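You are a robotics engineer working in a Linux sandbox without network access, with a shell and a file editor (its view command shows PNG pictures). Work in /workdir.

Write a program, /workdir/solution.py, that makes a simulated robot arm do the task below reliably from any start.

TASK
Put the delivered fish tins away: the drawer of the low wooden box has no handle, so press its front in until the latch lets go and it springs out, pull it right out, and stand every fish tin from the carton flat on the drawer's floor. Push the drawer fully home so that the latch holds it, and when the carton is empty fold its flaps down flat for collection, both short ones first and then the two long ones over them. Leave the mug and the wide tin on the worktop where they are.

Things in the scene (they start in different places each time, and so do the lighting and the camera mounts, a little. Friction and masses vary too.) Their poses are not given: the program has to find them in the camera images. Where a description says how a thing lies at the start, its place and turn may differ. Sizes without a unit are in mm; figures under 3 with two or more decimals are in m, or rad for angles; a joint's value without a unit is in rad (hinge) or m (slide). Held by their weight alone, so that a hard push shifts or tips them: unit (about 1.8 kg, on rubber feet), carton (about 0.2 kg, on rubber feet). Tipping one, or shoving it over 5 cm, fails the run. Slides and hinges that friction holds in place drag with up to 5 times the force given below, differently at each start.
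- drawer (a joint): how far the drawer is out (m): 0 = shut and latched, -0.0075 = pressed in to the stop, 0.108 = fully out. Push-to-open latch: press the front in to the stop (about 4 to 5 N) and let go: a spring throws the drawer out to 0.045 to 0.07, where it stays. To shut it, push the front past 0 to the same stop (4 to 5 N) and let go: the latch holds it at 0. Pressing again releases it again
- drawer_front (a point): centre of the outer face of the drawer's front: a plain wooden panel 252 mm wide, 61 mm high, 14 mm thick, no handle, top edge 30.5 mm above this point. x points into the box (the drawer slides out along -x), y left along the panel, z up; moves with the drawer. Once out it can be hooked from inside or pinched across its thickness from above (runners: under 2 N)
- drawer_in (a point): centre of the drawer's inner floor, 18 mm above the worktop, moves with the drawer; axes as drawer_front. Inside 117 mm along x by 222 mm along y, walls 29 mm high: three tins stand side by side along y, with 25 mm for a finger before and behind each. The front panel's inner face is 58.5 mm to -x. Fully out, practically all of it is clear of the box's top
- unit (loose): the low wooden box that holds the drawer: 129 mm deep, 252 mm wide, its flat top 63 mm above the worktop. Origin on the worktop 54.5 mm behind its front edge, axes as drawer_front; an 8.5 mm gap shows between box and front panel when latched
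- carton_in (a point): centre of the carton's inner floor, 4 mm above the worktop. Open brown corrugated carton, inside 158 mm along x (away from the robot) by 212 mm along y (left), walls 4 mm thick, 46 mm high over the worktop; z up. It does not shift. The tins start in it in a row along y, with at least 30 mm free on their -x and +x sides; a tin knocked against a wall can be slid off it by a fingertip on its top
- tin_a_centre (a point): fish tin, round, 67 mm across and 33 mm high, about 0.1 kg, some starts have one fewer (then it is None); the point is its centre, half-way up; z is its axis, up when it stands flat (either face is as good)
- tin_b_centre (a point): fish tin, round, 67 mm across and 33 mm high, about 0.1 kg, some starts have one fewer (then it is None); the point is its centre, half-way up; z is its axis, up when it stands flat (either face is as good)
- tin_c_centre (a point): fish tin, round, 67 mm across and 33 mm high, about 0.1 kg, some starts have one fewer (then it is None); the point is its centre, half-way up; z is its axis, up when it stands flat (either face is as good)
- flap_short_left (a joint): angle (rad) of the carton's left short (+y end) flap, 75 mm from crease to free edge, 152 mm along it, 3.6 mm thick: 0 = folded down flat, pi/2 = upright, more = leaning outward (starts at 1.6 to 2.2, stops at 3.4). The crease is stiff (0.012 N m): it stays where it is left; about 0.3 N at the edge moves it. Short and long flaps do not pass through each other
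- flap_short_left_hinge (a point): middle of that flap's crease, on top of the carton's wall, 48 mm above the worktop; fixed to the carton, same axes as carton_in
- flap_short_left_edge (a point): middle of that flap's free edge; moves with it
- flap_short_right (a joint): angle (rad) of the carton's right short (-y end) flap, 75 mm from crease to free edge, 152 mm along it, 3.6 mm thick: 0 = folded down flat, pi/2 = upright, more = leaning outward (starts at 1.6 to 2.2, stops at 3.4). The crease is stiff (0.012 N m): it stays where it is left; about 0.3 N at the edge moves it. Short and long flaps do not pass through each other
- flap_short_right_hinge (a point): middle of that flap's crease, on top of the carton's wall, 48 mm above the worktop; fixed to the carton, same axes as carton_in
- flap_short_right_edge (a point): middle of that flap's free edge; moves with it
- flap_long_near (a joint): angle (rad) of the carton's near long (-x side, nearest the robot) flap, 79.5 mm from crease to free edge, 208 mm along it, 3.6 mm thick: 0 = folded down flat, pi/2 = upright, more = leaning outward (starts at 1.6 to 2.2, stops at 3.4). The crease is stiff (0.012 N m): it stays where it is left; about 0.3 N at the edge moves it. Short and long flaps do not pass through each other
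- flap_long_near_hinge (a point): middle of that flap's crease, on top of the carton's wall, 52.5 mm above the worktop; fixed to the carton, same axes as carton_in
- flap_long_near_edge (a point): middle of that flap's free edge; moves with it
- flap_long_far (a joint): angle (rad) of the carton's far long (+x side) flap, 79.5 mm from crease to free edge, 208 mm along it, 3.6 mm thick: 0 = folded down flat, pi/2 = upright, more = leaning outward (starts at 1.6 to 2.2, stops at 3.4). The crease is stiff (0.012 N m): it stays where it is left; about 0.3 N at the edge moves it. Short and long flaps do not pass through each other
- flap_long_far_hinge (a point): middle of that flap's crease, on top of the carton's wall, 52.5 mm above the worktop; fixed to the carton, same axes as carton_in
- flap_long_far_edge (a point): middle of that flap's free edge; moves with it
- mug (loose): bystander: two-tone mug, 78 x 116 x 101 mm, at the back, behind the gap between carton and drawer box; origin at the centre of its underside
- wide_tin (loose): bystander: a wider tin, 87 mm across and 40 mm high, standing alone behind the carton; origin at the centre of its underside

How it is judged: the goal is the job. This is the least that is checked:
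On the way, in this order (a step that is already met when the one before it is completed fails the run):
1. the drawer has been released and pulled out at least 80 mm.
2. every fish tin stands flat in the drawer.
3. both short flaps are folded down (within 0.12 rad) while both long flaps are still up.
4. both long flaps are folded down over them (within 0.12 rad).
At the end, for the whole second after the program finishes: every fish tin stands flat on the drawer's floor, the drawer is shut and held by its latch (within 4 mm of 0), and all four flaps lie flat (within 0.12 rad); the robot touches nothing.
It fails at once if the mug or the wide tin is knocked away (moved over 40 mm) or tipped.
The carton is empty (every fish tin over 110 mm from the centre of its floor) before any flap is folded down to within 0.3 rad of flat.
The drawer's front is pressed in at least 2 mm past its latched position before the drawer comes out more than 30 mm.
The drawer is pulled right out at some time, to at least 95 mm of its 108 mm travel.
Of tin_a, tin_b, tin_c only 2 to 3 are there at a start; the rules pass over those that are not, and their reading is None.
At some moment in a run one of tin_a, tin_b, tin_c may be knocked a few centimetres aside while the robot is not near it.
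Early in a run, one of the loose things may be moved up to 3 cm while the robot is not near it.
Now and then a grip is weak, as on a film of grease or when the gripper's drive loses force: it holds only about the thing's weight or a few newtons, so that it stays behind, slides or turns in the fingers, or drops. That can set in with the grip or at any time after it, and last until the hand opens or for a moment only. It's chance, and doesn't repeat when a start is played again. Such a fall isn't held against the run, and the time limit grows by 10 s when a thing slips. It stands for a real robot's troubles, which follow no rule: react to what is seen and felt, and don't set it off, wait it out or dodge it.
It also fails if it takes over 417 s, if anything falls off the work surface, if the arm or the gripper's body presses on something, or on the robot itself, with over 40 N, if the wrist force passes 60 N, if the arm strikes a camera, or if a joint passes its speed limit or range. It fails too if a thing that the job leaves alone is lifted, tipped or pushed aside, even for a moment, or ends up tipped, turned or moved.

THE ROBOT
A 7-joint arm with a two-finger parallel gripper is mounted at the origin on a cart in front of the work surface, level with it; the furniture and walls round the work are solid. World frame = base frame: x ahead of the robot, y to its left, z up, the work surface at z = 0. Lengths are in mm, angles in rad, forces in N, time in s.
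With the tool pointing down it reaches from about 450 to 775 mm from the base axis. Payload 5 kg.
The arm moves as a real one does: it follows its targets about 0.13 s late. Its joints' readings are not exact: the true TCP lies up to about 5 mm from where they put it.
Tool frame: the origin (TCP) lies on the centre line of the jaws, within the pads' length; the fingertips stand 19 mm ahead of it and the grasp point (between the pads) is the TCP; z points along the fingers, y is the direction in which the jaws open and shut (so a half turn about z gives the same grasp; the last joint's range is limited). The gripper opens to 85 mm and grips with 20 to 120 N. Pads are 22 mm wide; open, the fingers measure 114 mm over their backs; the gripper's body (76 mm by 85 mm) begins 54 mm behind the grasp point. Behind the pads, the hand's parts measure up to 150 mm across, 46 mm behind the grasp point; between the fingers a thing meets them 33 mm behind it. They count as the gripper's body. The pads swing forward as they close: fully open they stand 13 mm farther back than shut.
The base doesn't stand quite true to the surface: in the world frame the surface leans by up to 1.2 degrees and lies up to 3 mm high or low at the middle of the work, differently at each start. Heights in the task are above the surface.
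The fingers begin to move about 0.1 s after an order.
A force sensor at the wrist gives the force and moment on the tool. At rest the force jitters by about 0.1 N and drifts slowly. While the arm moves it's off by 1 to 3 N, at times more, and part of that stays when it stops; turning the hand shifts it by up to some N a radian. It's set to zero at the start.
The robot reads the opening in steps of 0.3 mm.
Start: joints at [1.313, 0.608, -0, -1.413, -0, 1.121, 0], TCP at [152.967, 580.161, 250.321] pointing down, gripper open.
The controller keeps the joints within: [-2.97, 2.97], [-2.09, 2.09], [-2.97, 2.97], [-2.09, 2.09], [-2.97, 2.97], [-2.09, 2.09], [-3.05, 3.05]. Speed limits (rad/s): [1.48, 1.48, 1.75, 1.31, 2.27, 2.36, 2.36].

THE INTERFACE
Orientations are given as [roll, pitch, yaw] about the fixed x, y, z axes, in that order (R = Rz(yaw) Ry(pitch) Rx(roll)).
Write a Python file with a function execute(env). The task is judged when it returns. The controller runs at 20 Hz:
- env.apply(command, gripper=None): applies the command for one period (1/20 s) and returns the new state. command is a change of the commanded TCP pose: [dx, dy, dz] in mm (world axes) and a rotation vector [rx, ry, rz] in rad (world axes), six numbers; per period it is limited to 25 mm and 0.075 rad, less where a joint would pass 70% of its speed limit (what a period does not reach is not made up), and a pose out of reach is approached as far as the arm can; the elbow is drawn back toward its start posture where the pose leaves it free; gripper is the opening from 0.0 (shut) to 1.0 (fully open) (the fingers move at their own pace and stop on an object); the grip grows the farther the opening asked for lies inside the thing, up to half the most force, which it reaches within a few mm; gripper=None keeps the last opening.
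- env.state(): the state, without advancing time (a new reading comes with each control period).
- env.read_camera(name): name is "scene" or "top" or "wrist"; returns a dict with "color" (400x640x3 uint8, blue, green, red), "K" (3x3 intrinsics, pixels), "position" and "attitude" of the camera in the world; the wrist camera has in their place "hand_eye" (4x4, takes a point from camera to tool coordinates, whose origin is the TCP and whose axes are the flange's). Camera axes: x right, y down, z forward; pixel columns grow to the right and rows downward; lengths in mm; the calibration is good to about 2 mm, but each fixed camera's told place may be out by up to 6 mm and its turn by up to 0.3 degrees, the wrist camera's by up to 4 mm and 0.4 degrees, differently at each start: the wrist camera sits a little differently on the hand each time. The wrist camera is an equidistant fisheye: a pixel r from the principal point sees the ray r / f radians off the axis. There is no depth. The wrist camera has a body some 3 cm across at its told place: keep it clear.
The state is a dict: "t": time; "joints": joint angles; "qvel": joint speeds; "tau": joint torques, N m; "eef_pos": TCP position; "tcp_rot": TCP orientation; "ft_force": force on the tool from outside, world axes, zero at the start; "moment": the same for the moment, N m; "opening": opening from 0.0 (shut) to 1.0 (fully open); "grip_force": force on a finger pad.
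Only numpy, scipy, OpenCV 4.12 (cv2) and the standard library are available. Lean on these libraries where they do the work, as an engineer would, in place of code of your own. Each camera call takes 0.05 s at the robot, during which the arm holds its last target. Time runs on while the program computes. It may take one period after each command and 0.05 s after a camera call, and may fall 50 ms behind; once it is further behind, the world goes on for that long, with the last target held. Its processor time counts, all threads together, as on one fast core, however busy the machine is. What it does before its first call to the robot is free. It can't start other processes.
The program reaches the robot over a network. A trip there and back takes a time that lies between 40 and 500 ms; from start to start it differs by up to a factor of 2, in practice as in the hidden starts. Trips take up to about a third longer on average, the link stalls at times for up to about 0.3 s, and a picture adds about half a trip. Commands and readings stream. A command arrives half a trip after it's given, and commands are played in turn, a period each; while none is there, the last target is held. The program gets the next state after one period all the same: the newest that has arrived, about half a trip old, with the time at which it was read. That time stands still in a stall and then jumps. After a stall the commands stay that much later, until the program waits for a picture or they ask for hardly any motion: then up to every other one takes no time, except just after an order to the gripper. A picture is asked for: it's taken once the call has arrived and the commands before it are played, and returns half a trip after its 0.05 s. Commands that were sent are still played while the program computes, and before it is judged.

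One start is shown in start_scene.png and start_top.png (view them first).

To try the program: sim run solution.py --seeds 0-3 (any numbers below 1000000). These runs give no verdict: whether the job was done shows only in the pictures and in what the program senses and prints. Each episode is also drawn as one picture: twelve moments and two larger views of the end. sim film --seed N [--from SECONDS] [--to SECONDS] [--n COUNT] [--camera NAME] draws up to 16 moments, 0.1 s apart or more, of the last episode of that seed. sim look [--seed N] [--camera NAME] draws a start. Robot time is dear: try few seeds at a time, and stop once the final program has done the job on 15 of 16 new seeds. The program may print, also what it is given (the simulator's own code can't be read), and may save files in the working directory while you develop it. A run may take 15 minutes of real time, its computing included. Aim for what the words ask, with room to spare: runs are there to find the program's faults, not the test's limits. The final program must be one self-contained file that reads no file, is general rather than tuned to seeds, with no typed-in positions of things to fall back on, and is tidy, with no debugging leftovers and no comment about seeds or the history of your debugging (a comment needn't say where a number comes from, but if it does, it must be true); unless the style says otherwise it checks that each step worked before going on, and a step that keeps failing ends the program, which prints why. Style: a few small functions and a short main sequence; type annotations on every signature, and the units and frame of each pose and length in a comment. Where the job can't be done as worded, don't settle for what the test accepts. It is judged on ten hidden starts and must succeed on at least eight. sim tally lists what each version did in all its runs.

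View /workdir/start_scene.png

View /workdir/start_top.png

```bash
cd /workdir; ls -la; sim --help; sim run --help; sim film --help; sim look --help; nproc; python3 -V
```

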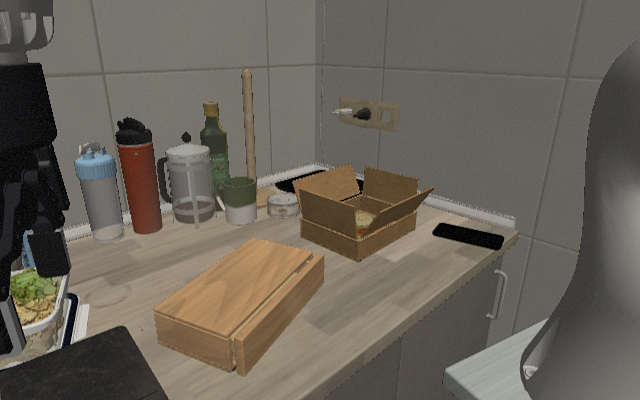

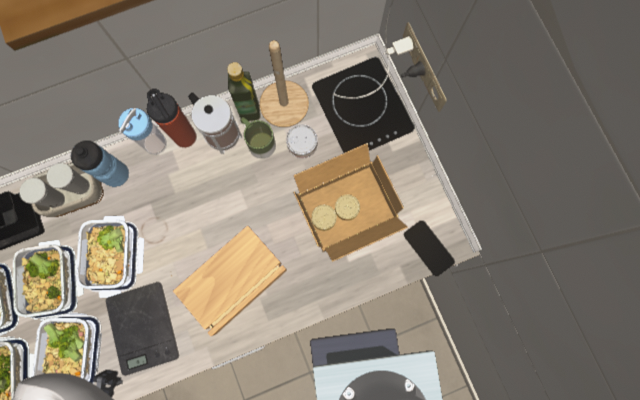

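```text
total 756
drwxr-xr-x  3 agent agent   4096 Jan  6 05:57 .
drwxr-xr-x 23 root  root    4096 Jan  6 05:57 ..
drwxr-xr-x  2 agent agent   4096 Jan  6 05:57 pics
-rw-r--r--  1 agent agent 419903 Jan  1  1970 start_scene.png
-rw-r--r--  1 agent agent 336685 Jan  1  1970 start_top.png
usage: sim [-h] {run,look,film,tally} ...

positional arguments:
  {run,look,film,tally}

options:
  -h, --help            show this help message and exit
usage: sim run [-h] [--seeds SEEDS] [--film] program

positional arguments:
  program

options:
  -h, --help     show this help message and exit
  --seeds SEEDS
  --film
usage: sim film [-h] [--seed SEED] [--from START] [--to STOP] [--n N]
                [--camera CAMERA]

options:
  -h, --help       show this help message and exit
  --seed SEED
  --from START
  --to STOP
  --n N
  --camera CAMERA
usage: sim look [-h] [--seed SEED] [--camera CAMERA]

options:
  -h, --help       show this help message and exit
  --seed SEED
  --camera CAMERA
4
Python 3.13.15
```

```bash
cd /workdir; for s in 1 2 3 4 5 6; do sim look --seed $s --camera top; done; sim look --seed 1 --camera wrist; sim look --seed 1; ls pics; sim tally
```

```text
picture: /workdir/pics/look_1.png
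picture: /workdir/pics/look_2.png
picture: /workdir/pics/look_3.png
picture: /workdir/pics/look_4.png
picture: /workdir/pics/look_5.png
picture: /workdir/pics/look_6.png
picture: /workdir/pics/look_7.png
picture: /workdir/pics/look_8.png
look_1.png
look_2.png
look_3.png
look_4.png
look_5.png
look_6.png
look_7.png
look_8.png
no runs yet
```

```bash
cd /workdir; python3 -c "
import cv2,numpy as np
im=[cv2.imread(f'pics/look_{i}.png') for i in range(1,9)]
print([i.shape for i in im])
im=[cv2.resize(i,(640,400)) for i in im]
cv2.imwrite('m.png',np.vstack([np.hstack(im[i:i+2]) for i in range(0,8,2)]))"
```

View /workdir/m.png

```text
[(400, 640, 3), (400, 640, 3), (400, 640, 3), (400, 640, 3), (400, 640, 3), (400, 640, 3), (400, 640, 3), (400, 640, 3)]
```

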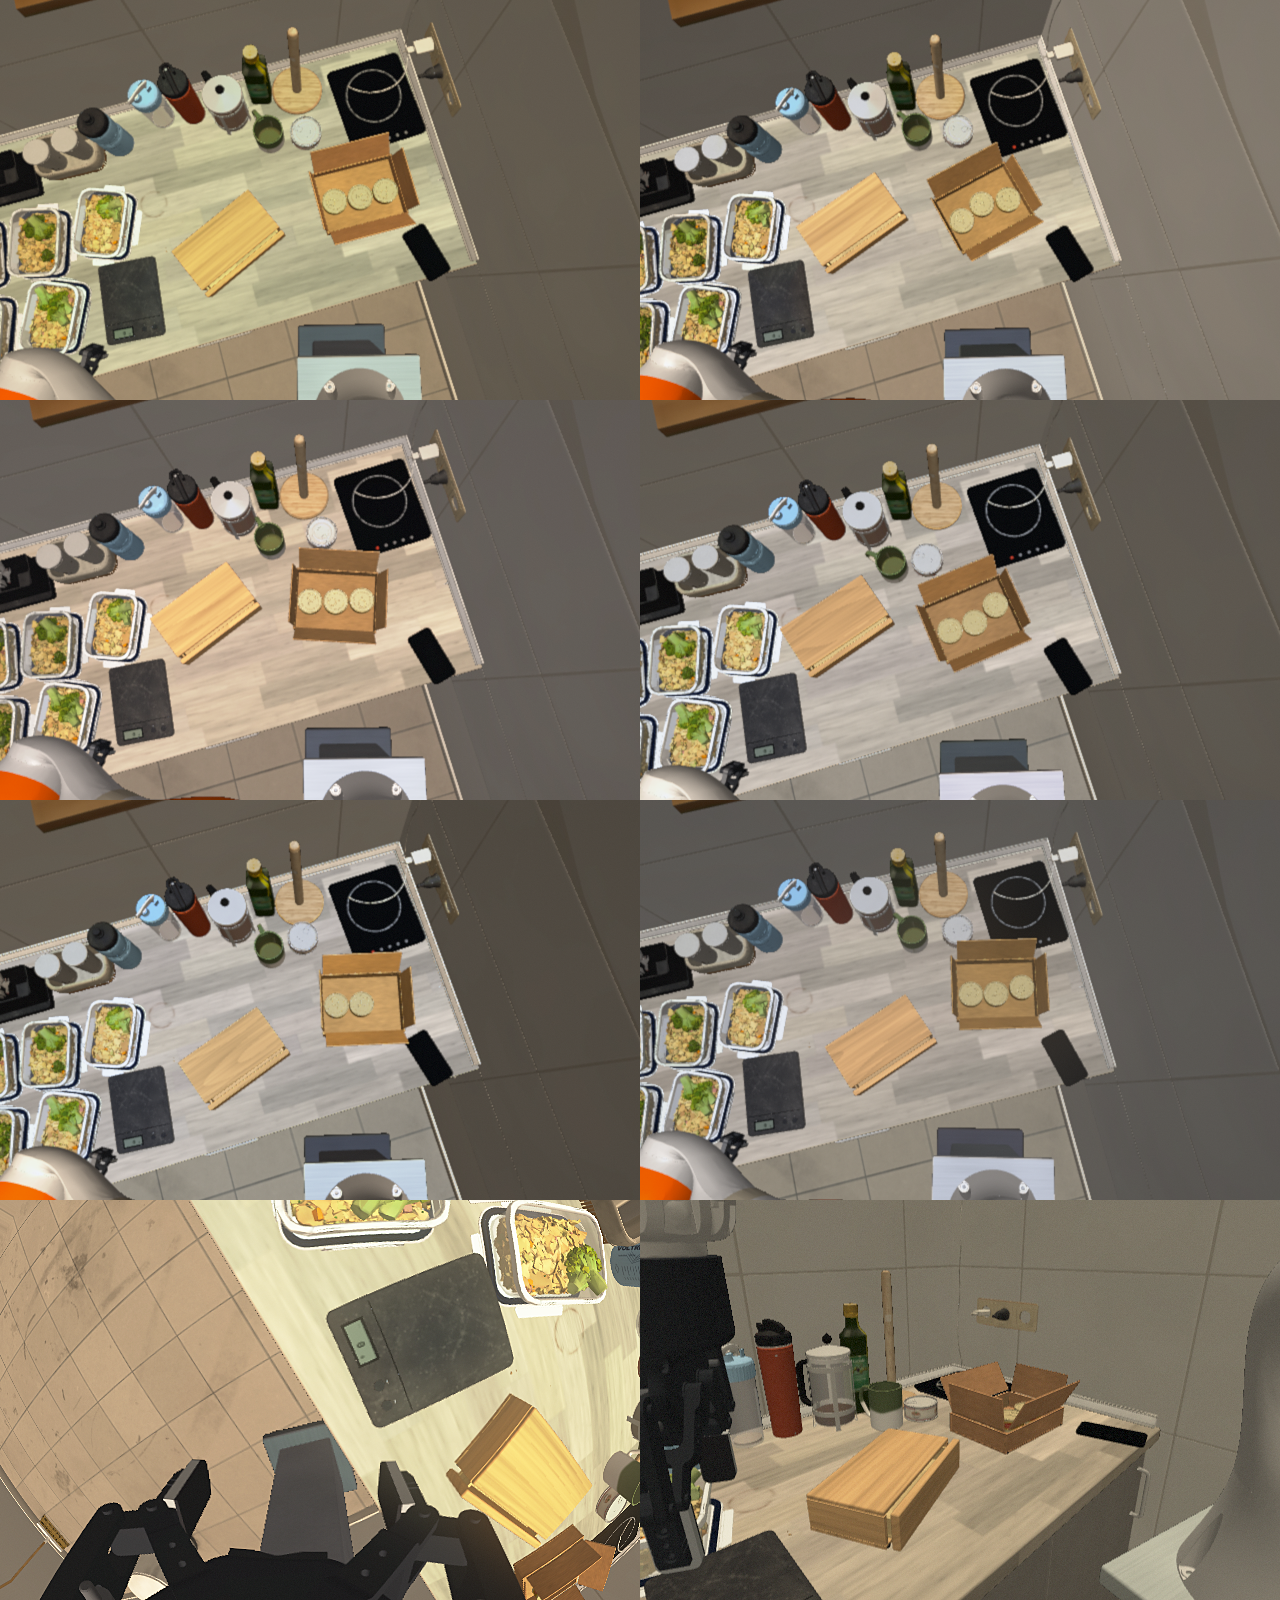

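```bash
cd /workdir; mkdir -p d; cat > p0.py <<'E'
import pickle,numpy as np,time,os
def execute(env):
    s=env.state(); o={'s':s}
    for n in ('top','scene','wrist'):
        o[n]=env.read_camera(n)
    np.set_printoptions(precision=3,suppress=True)
    print(s)
    for n in ('top','scene','wrist'): print(n,{k:v for k,v in o[n].items() if k!='color'})
    print(env.state()['t'], [a for a in dir(env) if not a.startswith('_')])
    pickle.dump(o,open('/workdir/d/s_%d.pkl'%int(o['top']['color'].sum()),'wb'))
E
time sim run p0.py --seeds 0-1; ls d
```

```text
seed 0: ran (2.55 s)
  peaks (forces smoothed over 0.04 s; joint_speed as a share of its limit): {'wrist_N': 0.03, 'joint_speed': 0.0}
  printed:
    {'t': 0.0, 'joints': array([ 1.313,  0.608,  0.   , -1.413, -0.   ,  1.121,  0.   ]), 'qvel': array([-0.004, -0.002, -0.003, -0.   ,  0.002,  0.005,  0.001]), 'tau': array([ -0.215, -58.637,  -0.649,  23.672,  -0.649,   0.043,   0.006]), 'eef_pos': array([152.966, 580.166, 250.324]), 'tcp_rot': array([-3.142, -0.   ,  1.313]), 'ft_force': array([0., 0., 0.]), 'moment': array([-0.003, -0.002, -0.004]), 'grip_force': 0.0, 'opening': 1.001592505854801}
    top {'K': array([[515.665,   0.   , 315.299],
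           [  0.   , 515.665, 195.925],
           [  0.   ,   0.   ,   1.   ]]), 'position': array([ 331.495,  114.724, 1392.671]), 'attitude': array([-2.948,  0.009, -1.568])}
    scene {'K': array([[406.722,   0.   , 311.591],
           [  0.   , 406.722, 198.122],
           [  0.   ,   0.   ,   1.   ]]), 'position': array([-136.373,  528.95 ,  400.088]), 'attitude': array([-1.925,  0.036, -2.148])}
    wrist {'K': array([[309.707,   0.   , 317.62 ],
           [  0.   , 309.707, 200.478],
           [  0.   ,   0.   ,   1.   ]]), 'hand_eye': array([[   0.001,   -0.949,   -0.315,   80.42 ],
           [   1.   ,    0.001,   -0.   ,   10.344],
           [   0.001,   -0.315,    0.949, -122.893],
           [   0.   ,    0.   ,    0.   ,    1.   ]])}
    1.125 ['IKError', 'apply', 'read_camera', 'state']
seed 1: ran (2.9 s)
  peaks (forces smoothed over 0.04 s; joint_speed as a share of its limit): {'wrist_N': 0.03, 'joint_speed': 0.0}
  printed:
    {'t': 0.0, 'joints': array([ 1.313,  0.608,  0.   , -1.413,  0.   ,  1.121, -0.   ]), 'qvel': array([-0.003,  0.   ,  0.004,  0.003,  0.002,  0.003,  0.002]), 'tau': array([ -0.943, -58.071,  -0.982,  23.908,  -0.679,   0.001,   0.006]), 'eef_pos': array([152.964, 580.158, 250.318]), 'tcp_rot': array([-3.142,  0.   ,  1.313]), 'ft_force': array([0., 0., 0.]), 'moment': array([ 0.004, -0.009,  0.003]), 'grip_force': 0.0, 'opening': 1.001592505854801}
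    top {'K': array([[515.665,   0.   , 315.299],
           [  0.   , 515.665, 195.925],
           [  0.   ,   0.   ,   1.   ]]), 'position': array([ 353.761,  121.055, 1389.012]), 'attitude': array([-2.988, -0.005, -1.59 ])}
    scene {'K': array([[406.722,   0.   , 311.591],
           [  0.   , 406.722, 198.122],
           [  0.   ,   0.   ,   1.   ]]), 'position': array([-113.706,  552.199,  405.995]), 'attitude': array([-1.936, -0.004, -2.11 ])}
    wrist {'K': array([[309.707,   0.   , 317.62 ],
           [  0.   , 309.707, 200.478],
           [  0.   ,   0.   ,   1.   ]]), 'hand_eye': array([[   0.001,   -0.949,   -0.315,   80.42 ],
           [   1.   ,    0.001,   -0.   ,   10.341],
           [   0.001,   -0.315,    0.949, -122.892],
           [   0.   ,    0.   ,    0.   ,    1.   ]])}
    1.4417 ['IKError', 'apply', 'read_camera', 'state']
2 run
s_89979007.pkl
s_96214602.pkl

real	0m12.853s
user	0m0.024s
sys	0m0.023s
```

```bash
cd /workdir; rm d/*; cat > p0.py <<'E'
import pickle
def execute(env):
    o={'s':env.state()}
    for n in ('top','scene'):
        o[n]=env.read_camera(n)
    k=int(o['top']['color'].sum()); print('KEY',k)
    pickle.dump(o,open('/workdir/d/k_%d.pkl'%k,'wb'))
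E
cat > run.sh <<'E'
#!/bin/bash
# run.sh prog seeds prefix : runs and renames dumps by seed
sim run $1 --seeds $2 > d/last_$3.log 2>&1
python3 - $3 <<'P'
import re,sys,os
s=None
for l in open(f'/workdir/d/last_{sys.argv[1]}.log'):
    m=re.match(r'seed (\d+)',l)
    if m: s=m[1]
    m=re.search(r'KEY (\d+)',l)
    if m and os.path.exists(f'/workdir/d/k_{m[1]}.pkl'): os.rename(f'/workdir/d/k_{m[1]}.pkl',f'/workdir/d/{sys.argv[1]}_{s}.pkl')
P
cat d/last_$3.log
E
chmod +x run.sh; ./run.sh p0.py 0-15 s | tail -3
cat > t0.py <<'E'
import pickle,cv2,numpy as np
from scipy.spatial.transform import Rotation as R
out=[]
for s in range(16):
    c=pickle.load(open(f'd/s_{s}.pkl','rb'))['top']
    x,y=np.meshgrid(np.arange(1000,250,-2.5),np.arange(650,-350,-2.5),indexing='ij')
    P=(np.stack([x,y,x*0+55],-1)-c['position'])@R.from_euler('xyz',c['attitude']).as_matrix()
    uv=(P/P[...,2:])@c['K'].T
    im=cv2.remap(c['color'],uv[...,0].astype('f'),uv[...,1].astype('f'),cv2.INTER_CUBIC)
    for r in (450,775): cv2.circle(im,(260,400),int(r/2.5),(255,0,0),1)
    out.append(im)
cv2.imwrite('m.png',np.vstack([np.hstack(out[i:i+4]) for i in range(0,16,4)]))
E
python3 t0.py
```

View /workdir/m.png

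```text
  printed:
    KEY 92505427
16 run
```

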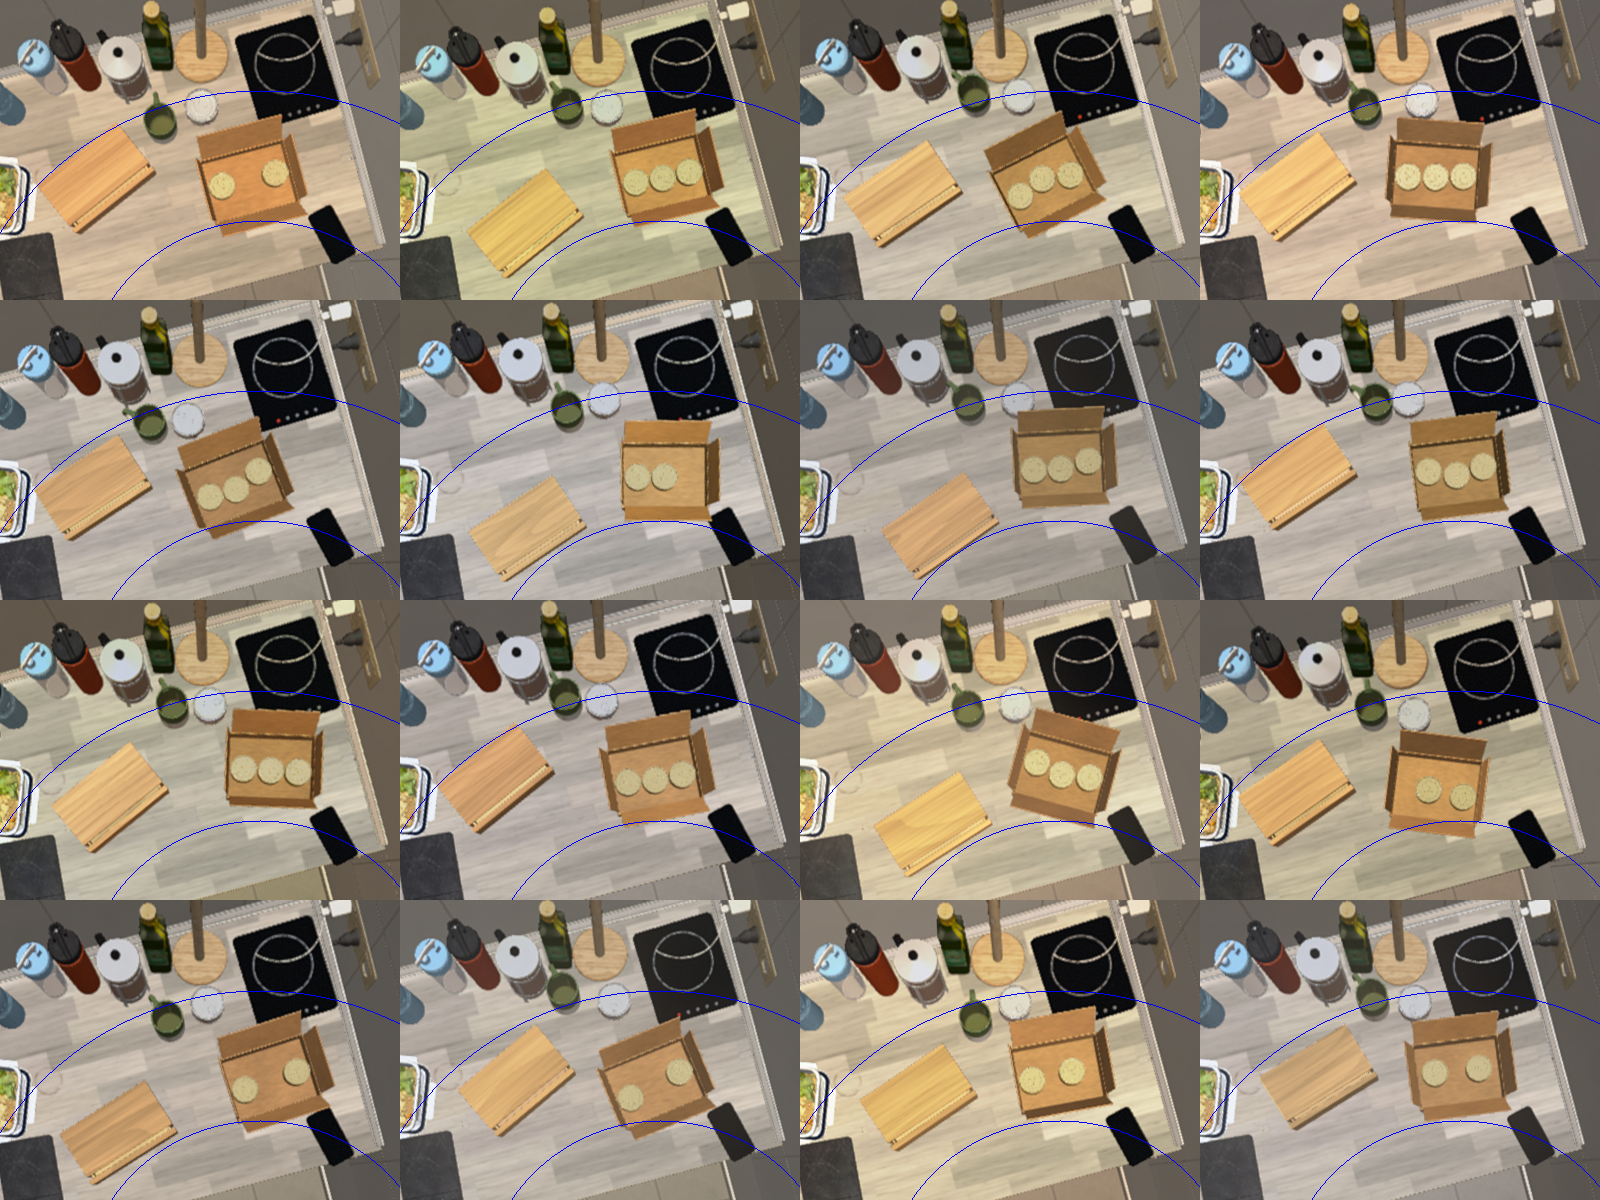

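```bash
cd /workdir; cat > t1.py <<'E'
import pickle,cv2,numpy as np
from scipy.spatial.transform import Rotation as R
from scipy import ndimage as nd
out=[]
for s in range(16):
    c=pickle.load(open(f'd/s_{s}.pkl','rb'))['top']
    x,y=np.meshgrid(np.arange(1000,250,-2.5),np.arange(650,-350,-2.5),indexing='ij')
    P=(np.stack([x,y,x*0+55],-1)-c['position'])@R.from_euler('xyz',c['attitude']).as_matrix()
    uv=(P/P[...,2:])@c['K'].T
    im=cv2.remap(c['color'],uv[...,0].astype('f'),uv[...,1].astype('f'),cv2.INTER_LINEAR)
    L=np.log(im+4.);r=np.hypot(x,y);m=(r>450)&(r<775)
    a=L[...,2]-L[...,0];b=L[...,2]-L[...,1]
    a-=np.median(a[m]);b-=np.median(b[m])
    out.append(np.dstack([(a>.3)*255,(b>.1)*255,np.clip(a*300,0,255)]).astype('u1'))
cv2.imwrite('m.png',np.vstack([np.hstack(out[i:i+4]) for i in range(0,16,4)]))
E
python3 t1.py
```

View /workdir/m.png

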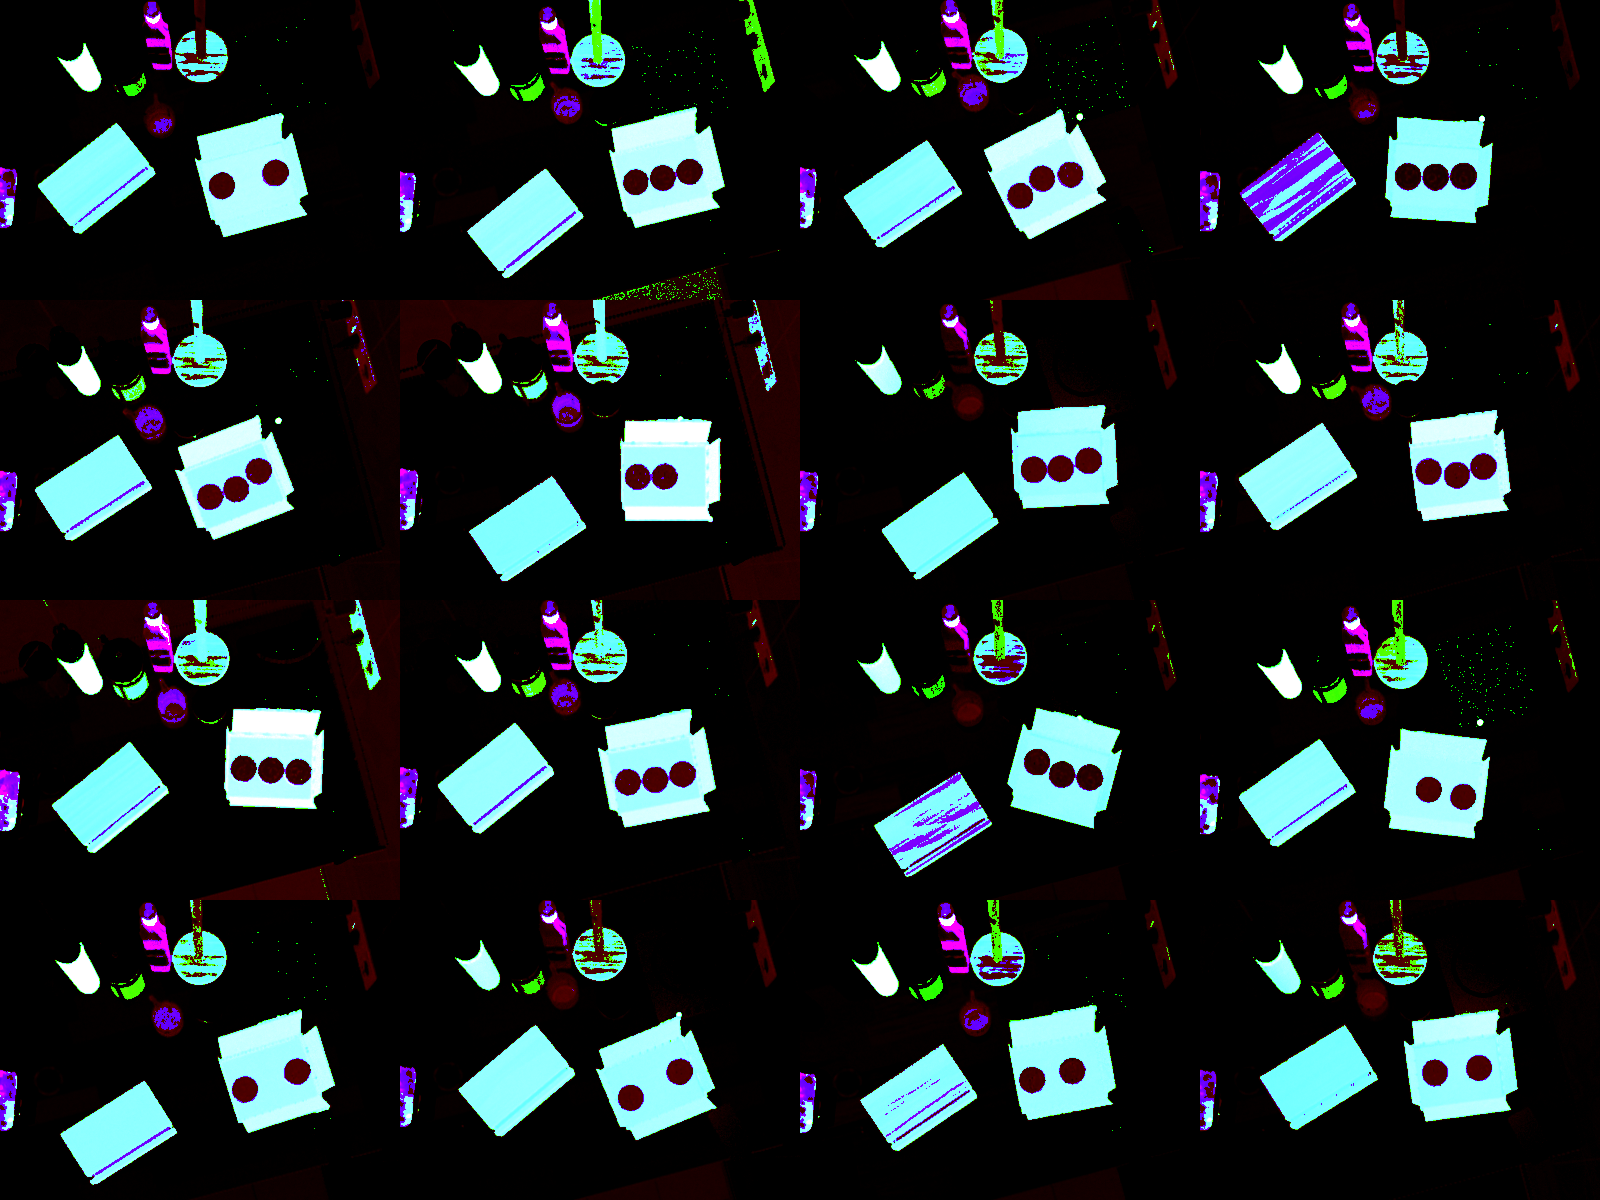

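```bash
cd /workdir; cat > p1.py <<'E'
import pickle,cv2,numpy as np
from scipy.spatial.transform import Rotation as R
from scipy import ndimage as nd
def hand(tip,yaw):
    r=np.hypot(*tip[:2]); dz=360-tip[2]; D=np.hypot(r,dz); L=299.3
    lim=[np.arccos(np.clip((D*D+L*L-d*d)/(2*D*L),-1,1))-np.arctan2(r,dz) for d in (424,790)]
    lean=np.clip(0,*lim)
    return R.from_rotvec(lean*np.array([-tip[1],tip[0],0])/r)*R.from_euler('xyz',[np.pi,0,yaw])
class Arm:
    def __init__(s,env):
        s.env=env;s.s=env.state();s.rot=R.from_euler('xyz',s.s['tcp_rot']);s.tcp=s.s['eef_pos'].copy();s.tip=s.tcp+s.rot.apply([0,0,19]);s.yaw=s.s['tcp_rot'][2];s.log=[];s.tag=''
    def step(s,tip,yaw,g=None):
        rot=hand(tip,yaw);tcp=tip-rot.apply([0,0,19])
        s.s=s.env.apply(np.r_[tcp-s.tcp,(rot*s.rot.inv()).as_rotvec()],g)
        s.tip,s.yaw,s.rot,s.tcp=tip,yaw,rot,tcp
        s.log.append((s.tag,tcp,s.s))
    def hold(s,n,g=None):
        for _ in range(n): s.step(s.tip,s.yaw,g);g=None
    def move(s,tip,yaw=None,v=200):
        yaw=s.yaw if yaw is None else yaw
        a,b=s.tip,s.yaw;d=np.linalg.norm(tip-a)
        n=int(20*max(1.5*d/v,1.5*abs(yaw-b)/1.2,np.sqrt(6*d/800)))+1
        for u in np.arange(1,n+1)/n:
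            u=u*u*(3-2*u);s.step(a+(tip-a)*u,b+(yaw-b)*u)
    def push(s,tip,v,F):
        s.hold(16);f0=s.s['ft_force'];a=s.tip;d=np.linalg.norm(tip-a);n=int(d/v*20)
        for u in np.arange(1,n+1)/n:
            s.step(a+(tip-a)*u,s.yaw)
            if -(s.s['ft_force']-f0)@(tip-a)/d>F: break
def coarse(c):
    x,y=np.meshgrid(np.arange(200,950,2.5),np.arange(-500,700,2.5),indexing='ij')
    P=(np.stack([x,y,x*0+63],-1)-c['position'])@R.from_euler('xyz',c['attitude']).as_matrix()
    uv=(P/P[...,2:])@c['K'].T
    im=cv2.remap(c['color'],uv[...,0].astype('f'),uv[...,1].astype('f'),cv2.INTER_LINEAR)
    L=np.log(im+4.);r=np.hypot(x,y);m=(r>450)&(r<775)
    a=L[...,2]-L[...,0];a-=np.median(a[m])
    lab,n=nd.label(nd.binary_opening(nd.binary_fill_holes(a>.3),iterations=4))
    out=[]
    for i in range(1,n+1):
        k=lab==i
        cc,(w,h),an=cv2.minAreaRect(np.c_[x[k],y[k]].astype('f'))
        if w>h: w,h,an=h,w,an+90
        out.append((k.sum()*6.25,cc,w,h,np.radians((an+90)%180-90)))
    u=min(out,key=lambda o:abs(o[2]-152)+abs(o[3]-252));c=min(out,key=lambda o:abs(o[2]-235)+abs(o[3]-270))
    return u,c
def execute(env):
    A=Arm(env);top=env.read_camera('top');V=[('top',top,A.s)]
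    u,c=coarse(top);print(u,c)
    def fr(o): return lambda x,y,z: np.r_[o[1],0]+R.from_euler('z',o[4]).apply([x,y,z])
    U,C=fr(u),fr(c)
    def shot(tag):
        A.hold(10);im=env.read_camera('wrist');A.hold(1);V.append((tag,im,A.s))
    def look(tag,p,yaw):
        A.tag='mv';A.move(p-50*np.array([np.cos(yaw),np.sin(yaw),0]),yaw,300);shot(tag)
    h=np.pi/2
    for d in (h,0,-h): look('carton',C(0,0,210),c[4]+d)
    for d in (-h,h,0): look('unit',U(0,0,170),u[4]+d)
    A.hold(1,0.);A.move(U(-110,0,110));shot('unit')
    A.move(U(-110,0,42));A.tag='press';A.push(U(-65,0,42),5,7);A.tag='back'
    A.move(U(-170,0,42),v=80);A.move(U(-130,0,130));shot('ajar')
    A.move(U(-86,0,80));A.tag='down';A.push(U(-86,0,42),15,5);A.tag='pull';A.push(U(-175,0,42),12,5)
    A.tag='off';A.move(A.tip+U(12,0,0)-U(0,0,0));A.move(A.tip+[0,0,60]);A.hold(1,1.)
    for d in (0,-h): look('open',U(-90,0,150),u[4]+d)
    k=int(top['color'].sum()); print('KEY',k)
    pickle.dump(dict(V=V,log=A.log,u=u,c=c),open('/workdir/d/k_%d.pkl'%k,'wb'))
E
python3 -c "
import p1,pickle,numpy as np
for s in range(16):
    u,c=p1.coarse(pickle.load(open(f'd/s_{s}.pkl','rb'))['top']);print(s,*[np.round(np.r_[o[0],o[1],o[2:4],o[4]*57.3]).astype(int) for o in (u,c)])
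"; time ./run.sh p1.py 1,6 w
```

```text
0 [39975   552   407   161   252    39] [60212   561    24   250   261   -75]
1 [38756   441   336   156   251    39] [60325   582   -15   257   259    13]
2 [39938   512   391   160   253    34] [58944   565    37   253   253    27]
3 [39312   529   405   160   250    37] [58694   576    54   252   256    -4]
4 [39325   527   416   159   251    33] [58625   554    66   248   257    21]
5 [38312   427   330   155   250    34] [57862   579   -25   245   258   -90]
6 [38394   434   300   155   252    35] [58081   608    -9   245   258     3]
7 [40356   556   404   162   252    34] [56106   586     3   237   251   -83]
8 [39556   503   373   159   251    39] [55575   605   -33   242   245    88]
9 [39912   552   409   161   251    39] [62612   580     9   260   269    11]
10 [38538   438   317   156   251    32] [59188   583   -10   253   260    75]
11 [39381   515   407   160   250    35] [56838   541    60   247   248    83]
12 [37931   417   353   154   250    32] [59962   571   -39   258   258    17]
13 [39969   546   357   161   253    40] [57656   553    12   246   255    23]
14 [39219   503   352   159   250    34] [57044   593    -2   244   252   -79]
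15 [39188   554   352   159   250    32] [60256   585     0   251   265     8]
seed 1: ran (56.06 s)
  peaks (forces smoothed over 0.04 s; joint_speed as a share of its limit): {'wrist_N': 29.83, 'joint_speed': 0.5}
  printed:
    (np.float64(38756.25), (440.82318115234375, 336.15850830078125), 155.78330993652344, 251.43972778320312, np.float64(0.6747408906274569)) (np.float64(60325.0), (582.1029052734375, -14.595306396484375), 256.5157775878906, 258.655029296875, np.float64(0.23554499702200996))
    KEY 89979007
seed 6: ran (56.88 s)
  peaks (forces smoothed over 0.04 s; joint_speed as a share of its limit): {'wrist_N': 35.44, 'joint_speed': 0.49}
  printed:
    (np.float64(38393.75), (434.4178771972656, 299.627197265625), 154.7490692138672, 251.689208984375, np.float64(0.6171913776304169)) (np.float64(58081.25), (607.71923828125, -8.946151733398438), 245.454833984375, 258.35162353515625, np.float64(0.05549850445065074))
    KEY 87049421
seed 1 drawn, picture: /workdir/pics/film_20_1.png
seed 6 drawn, picture: /workdir/pics/film_20_6.png
2 run

real	4m29.187s
user	0m0.107s
sys	0m0.028s
```

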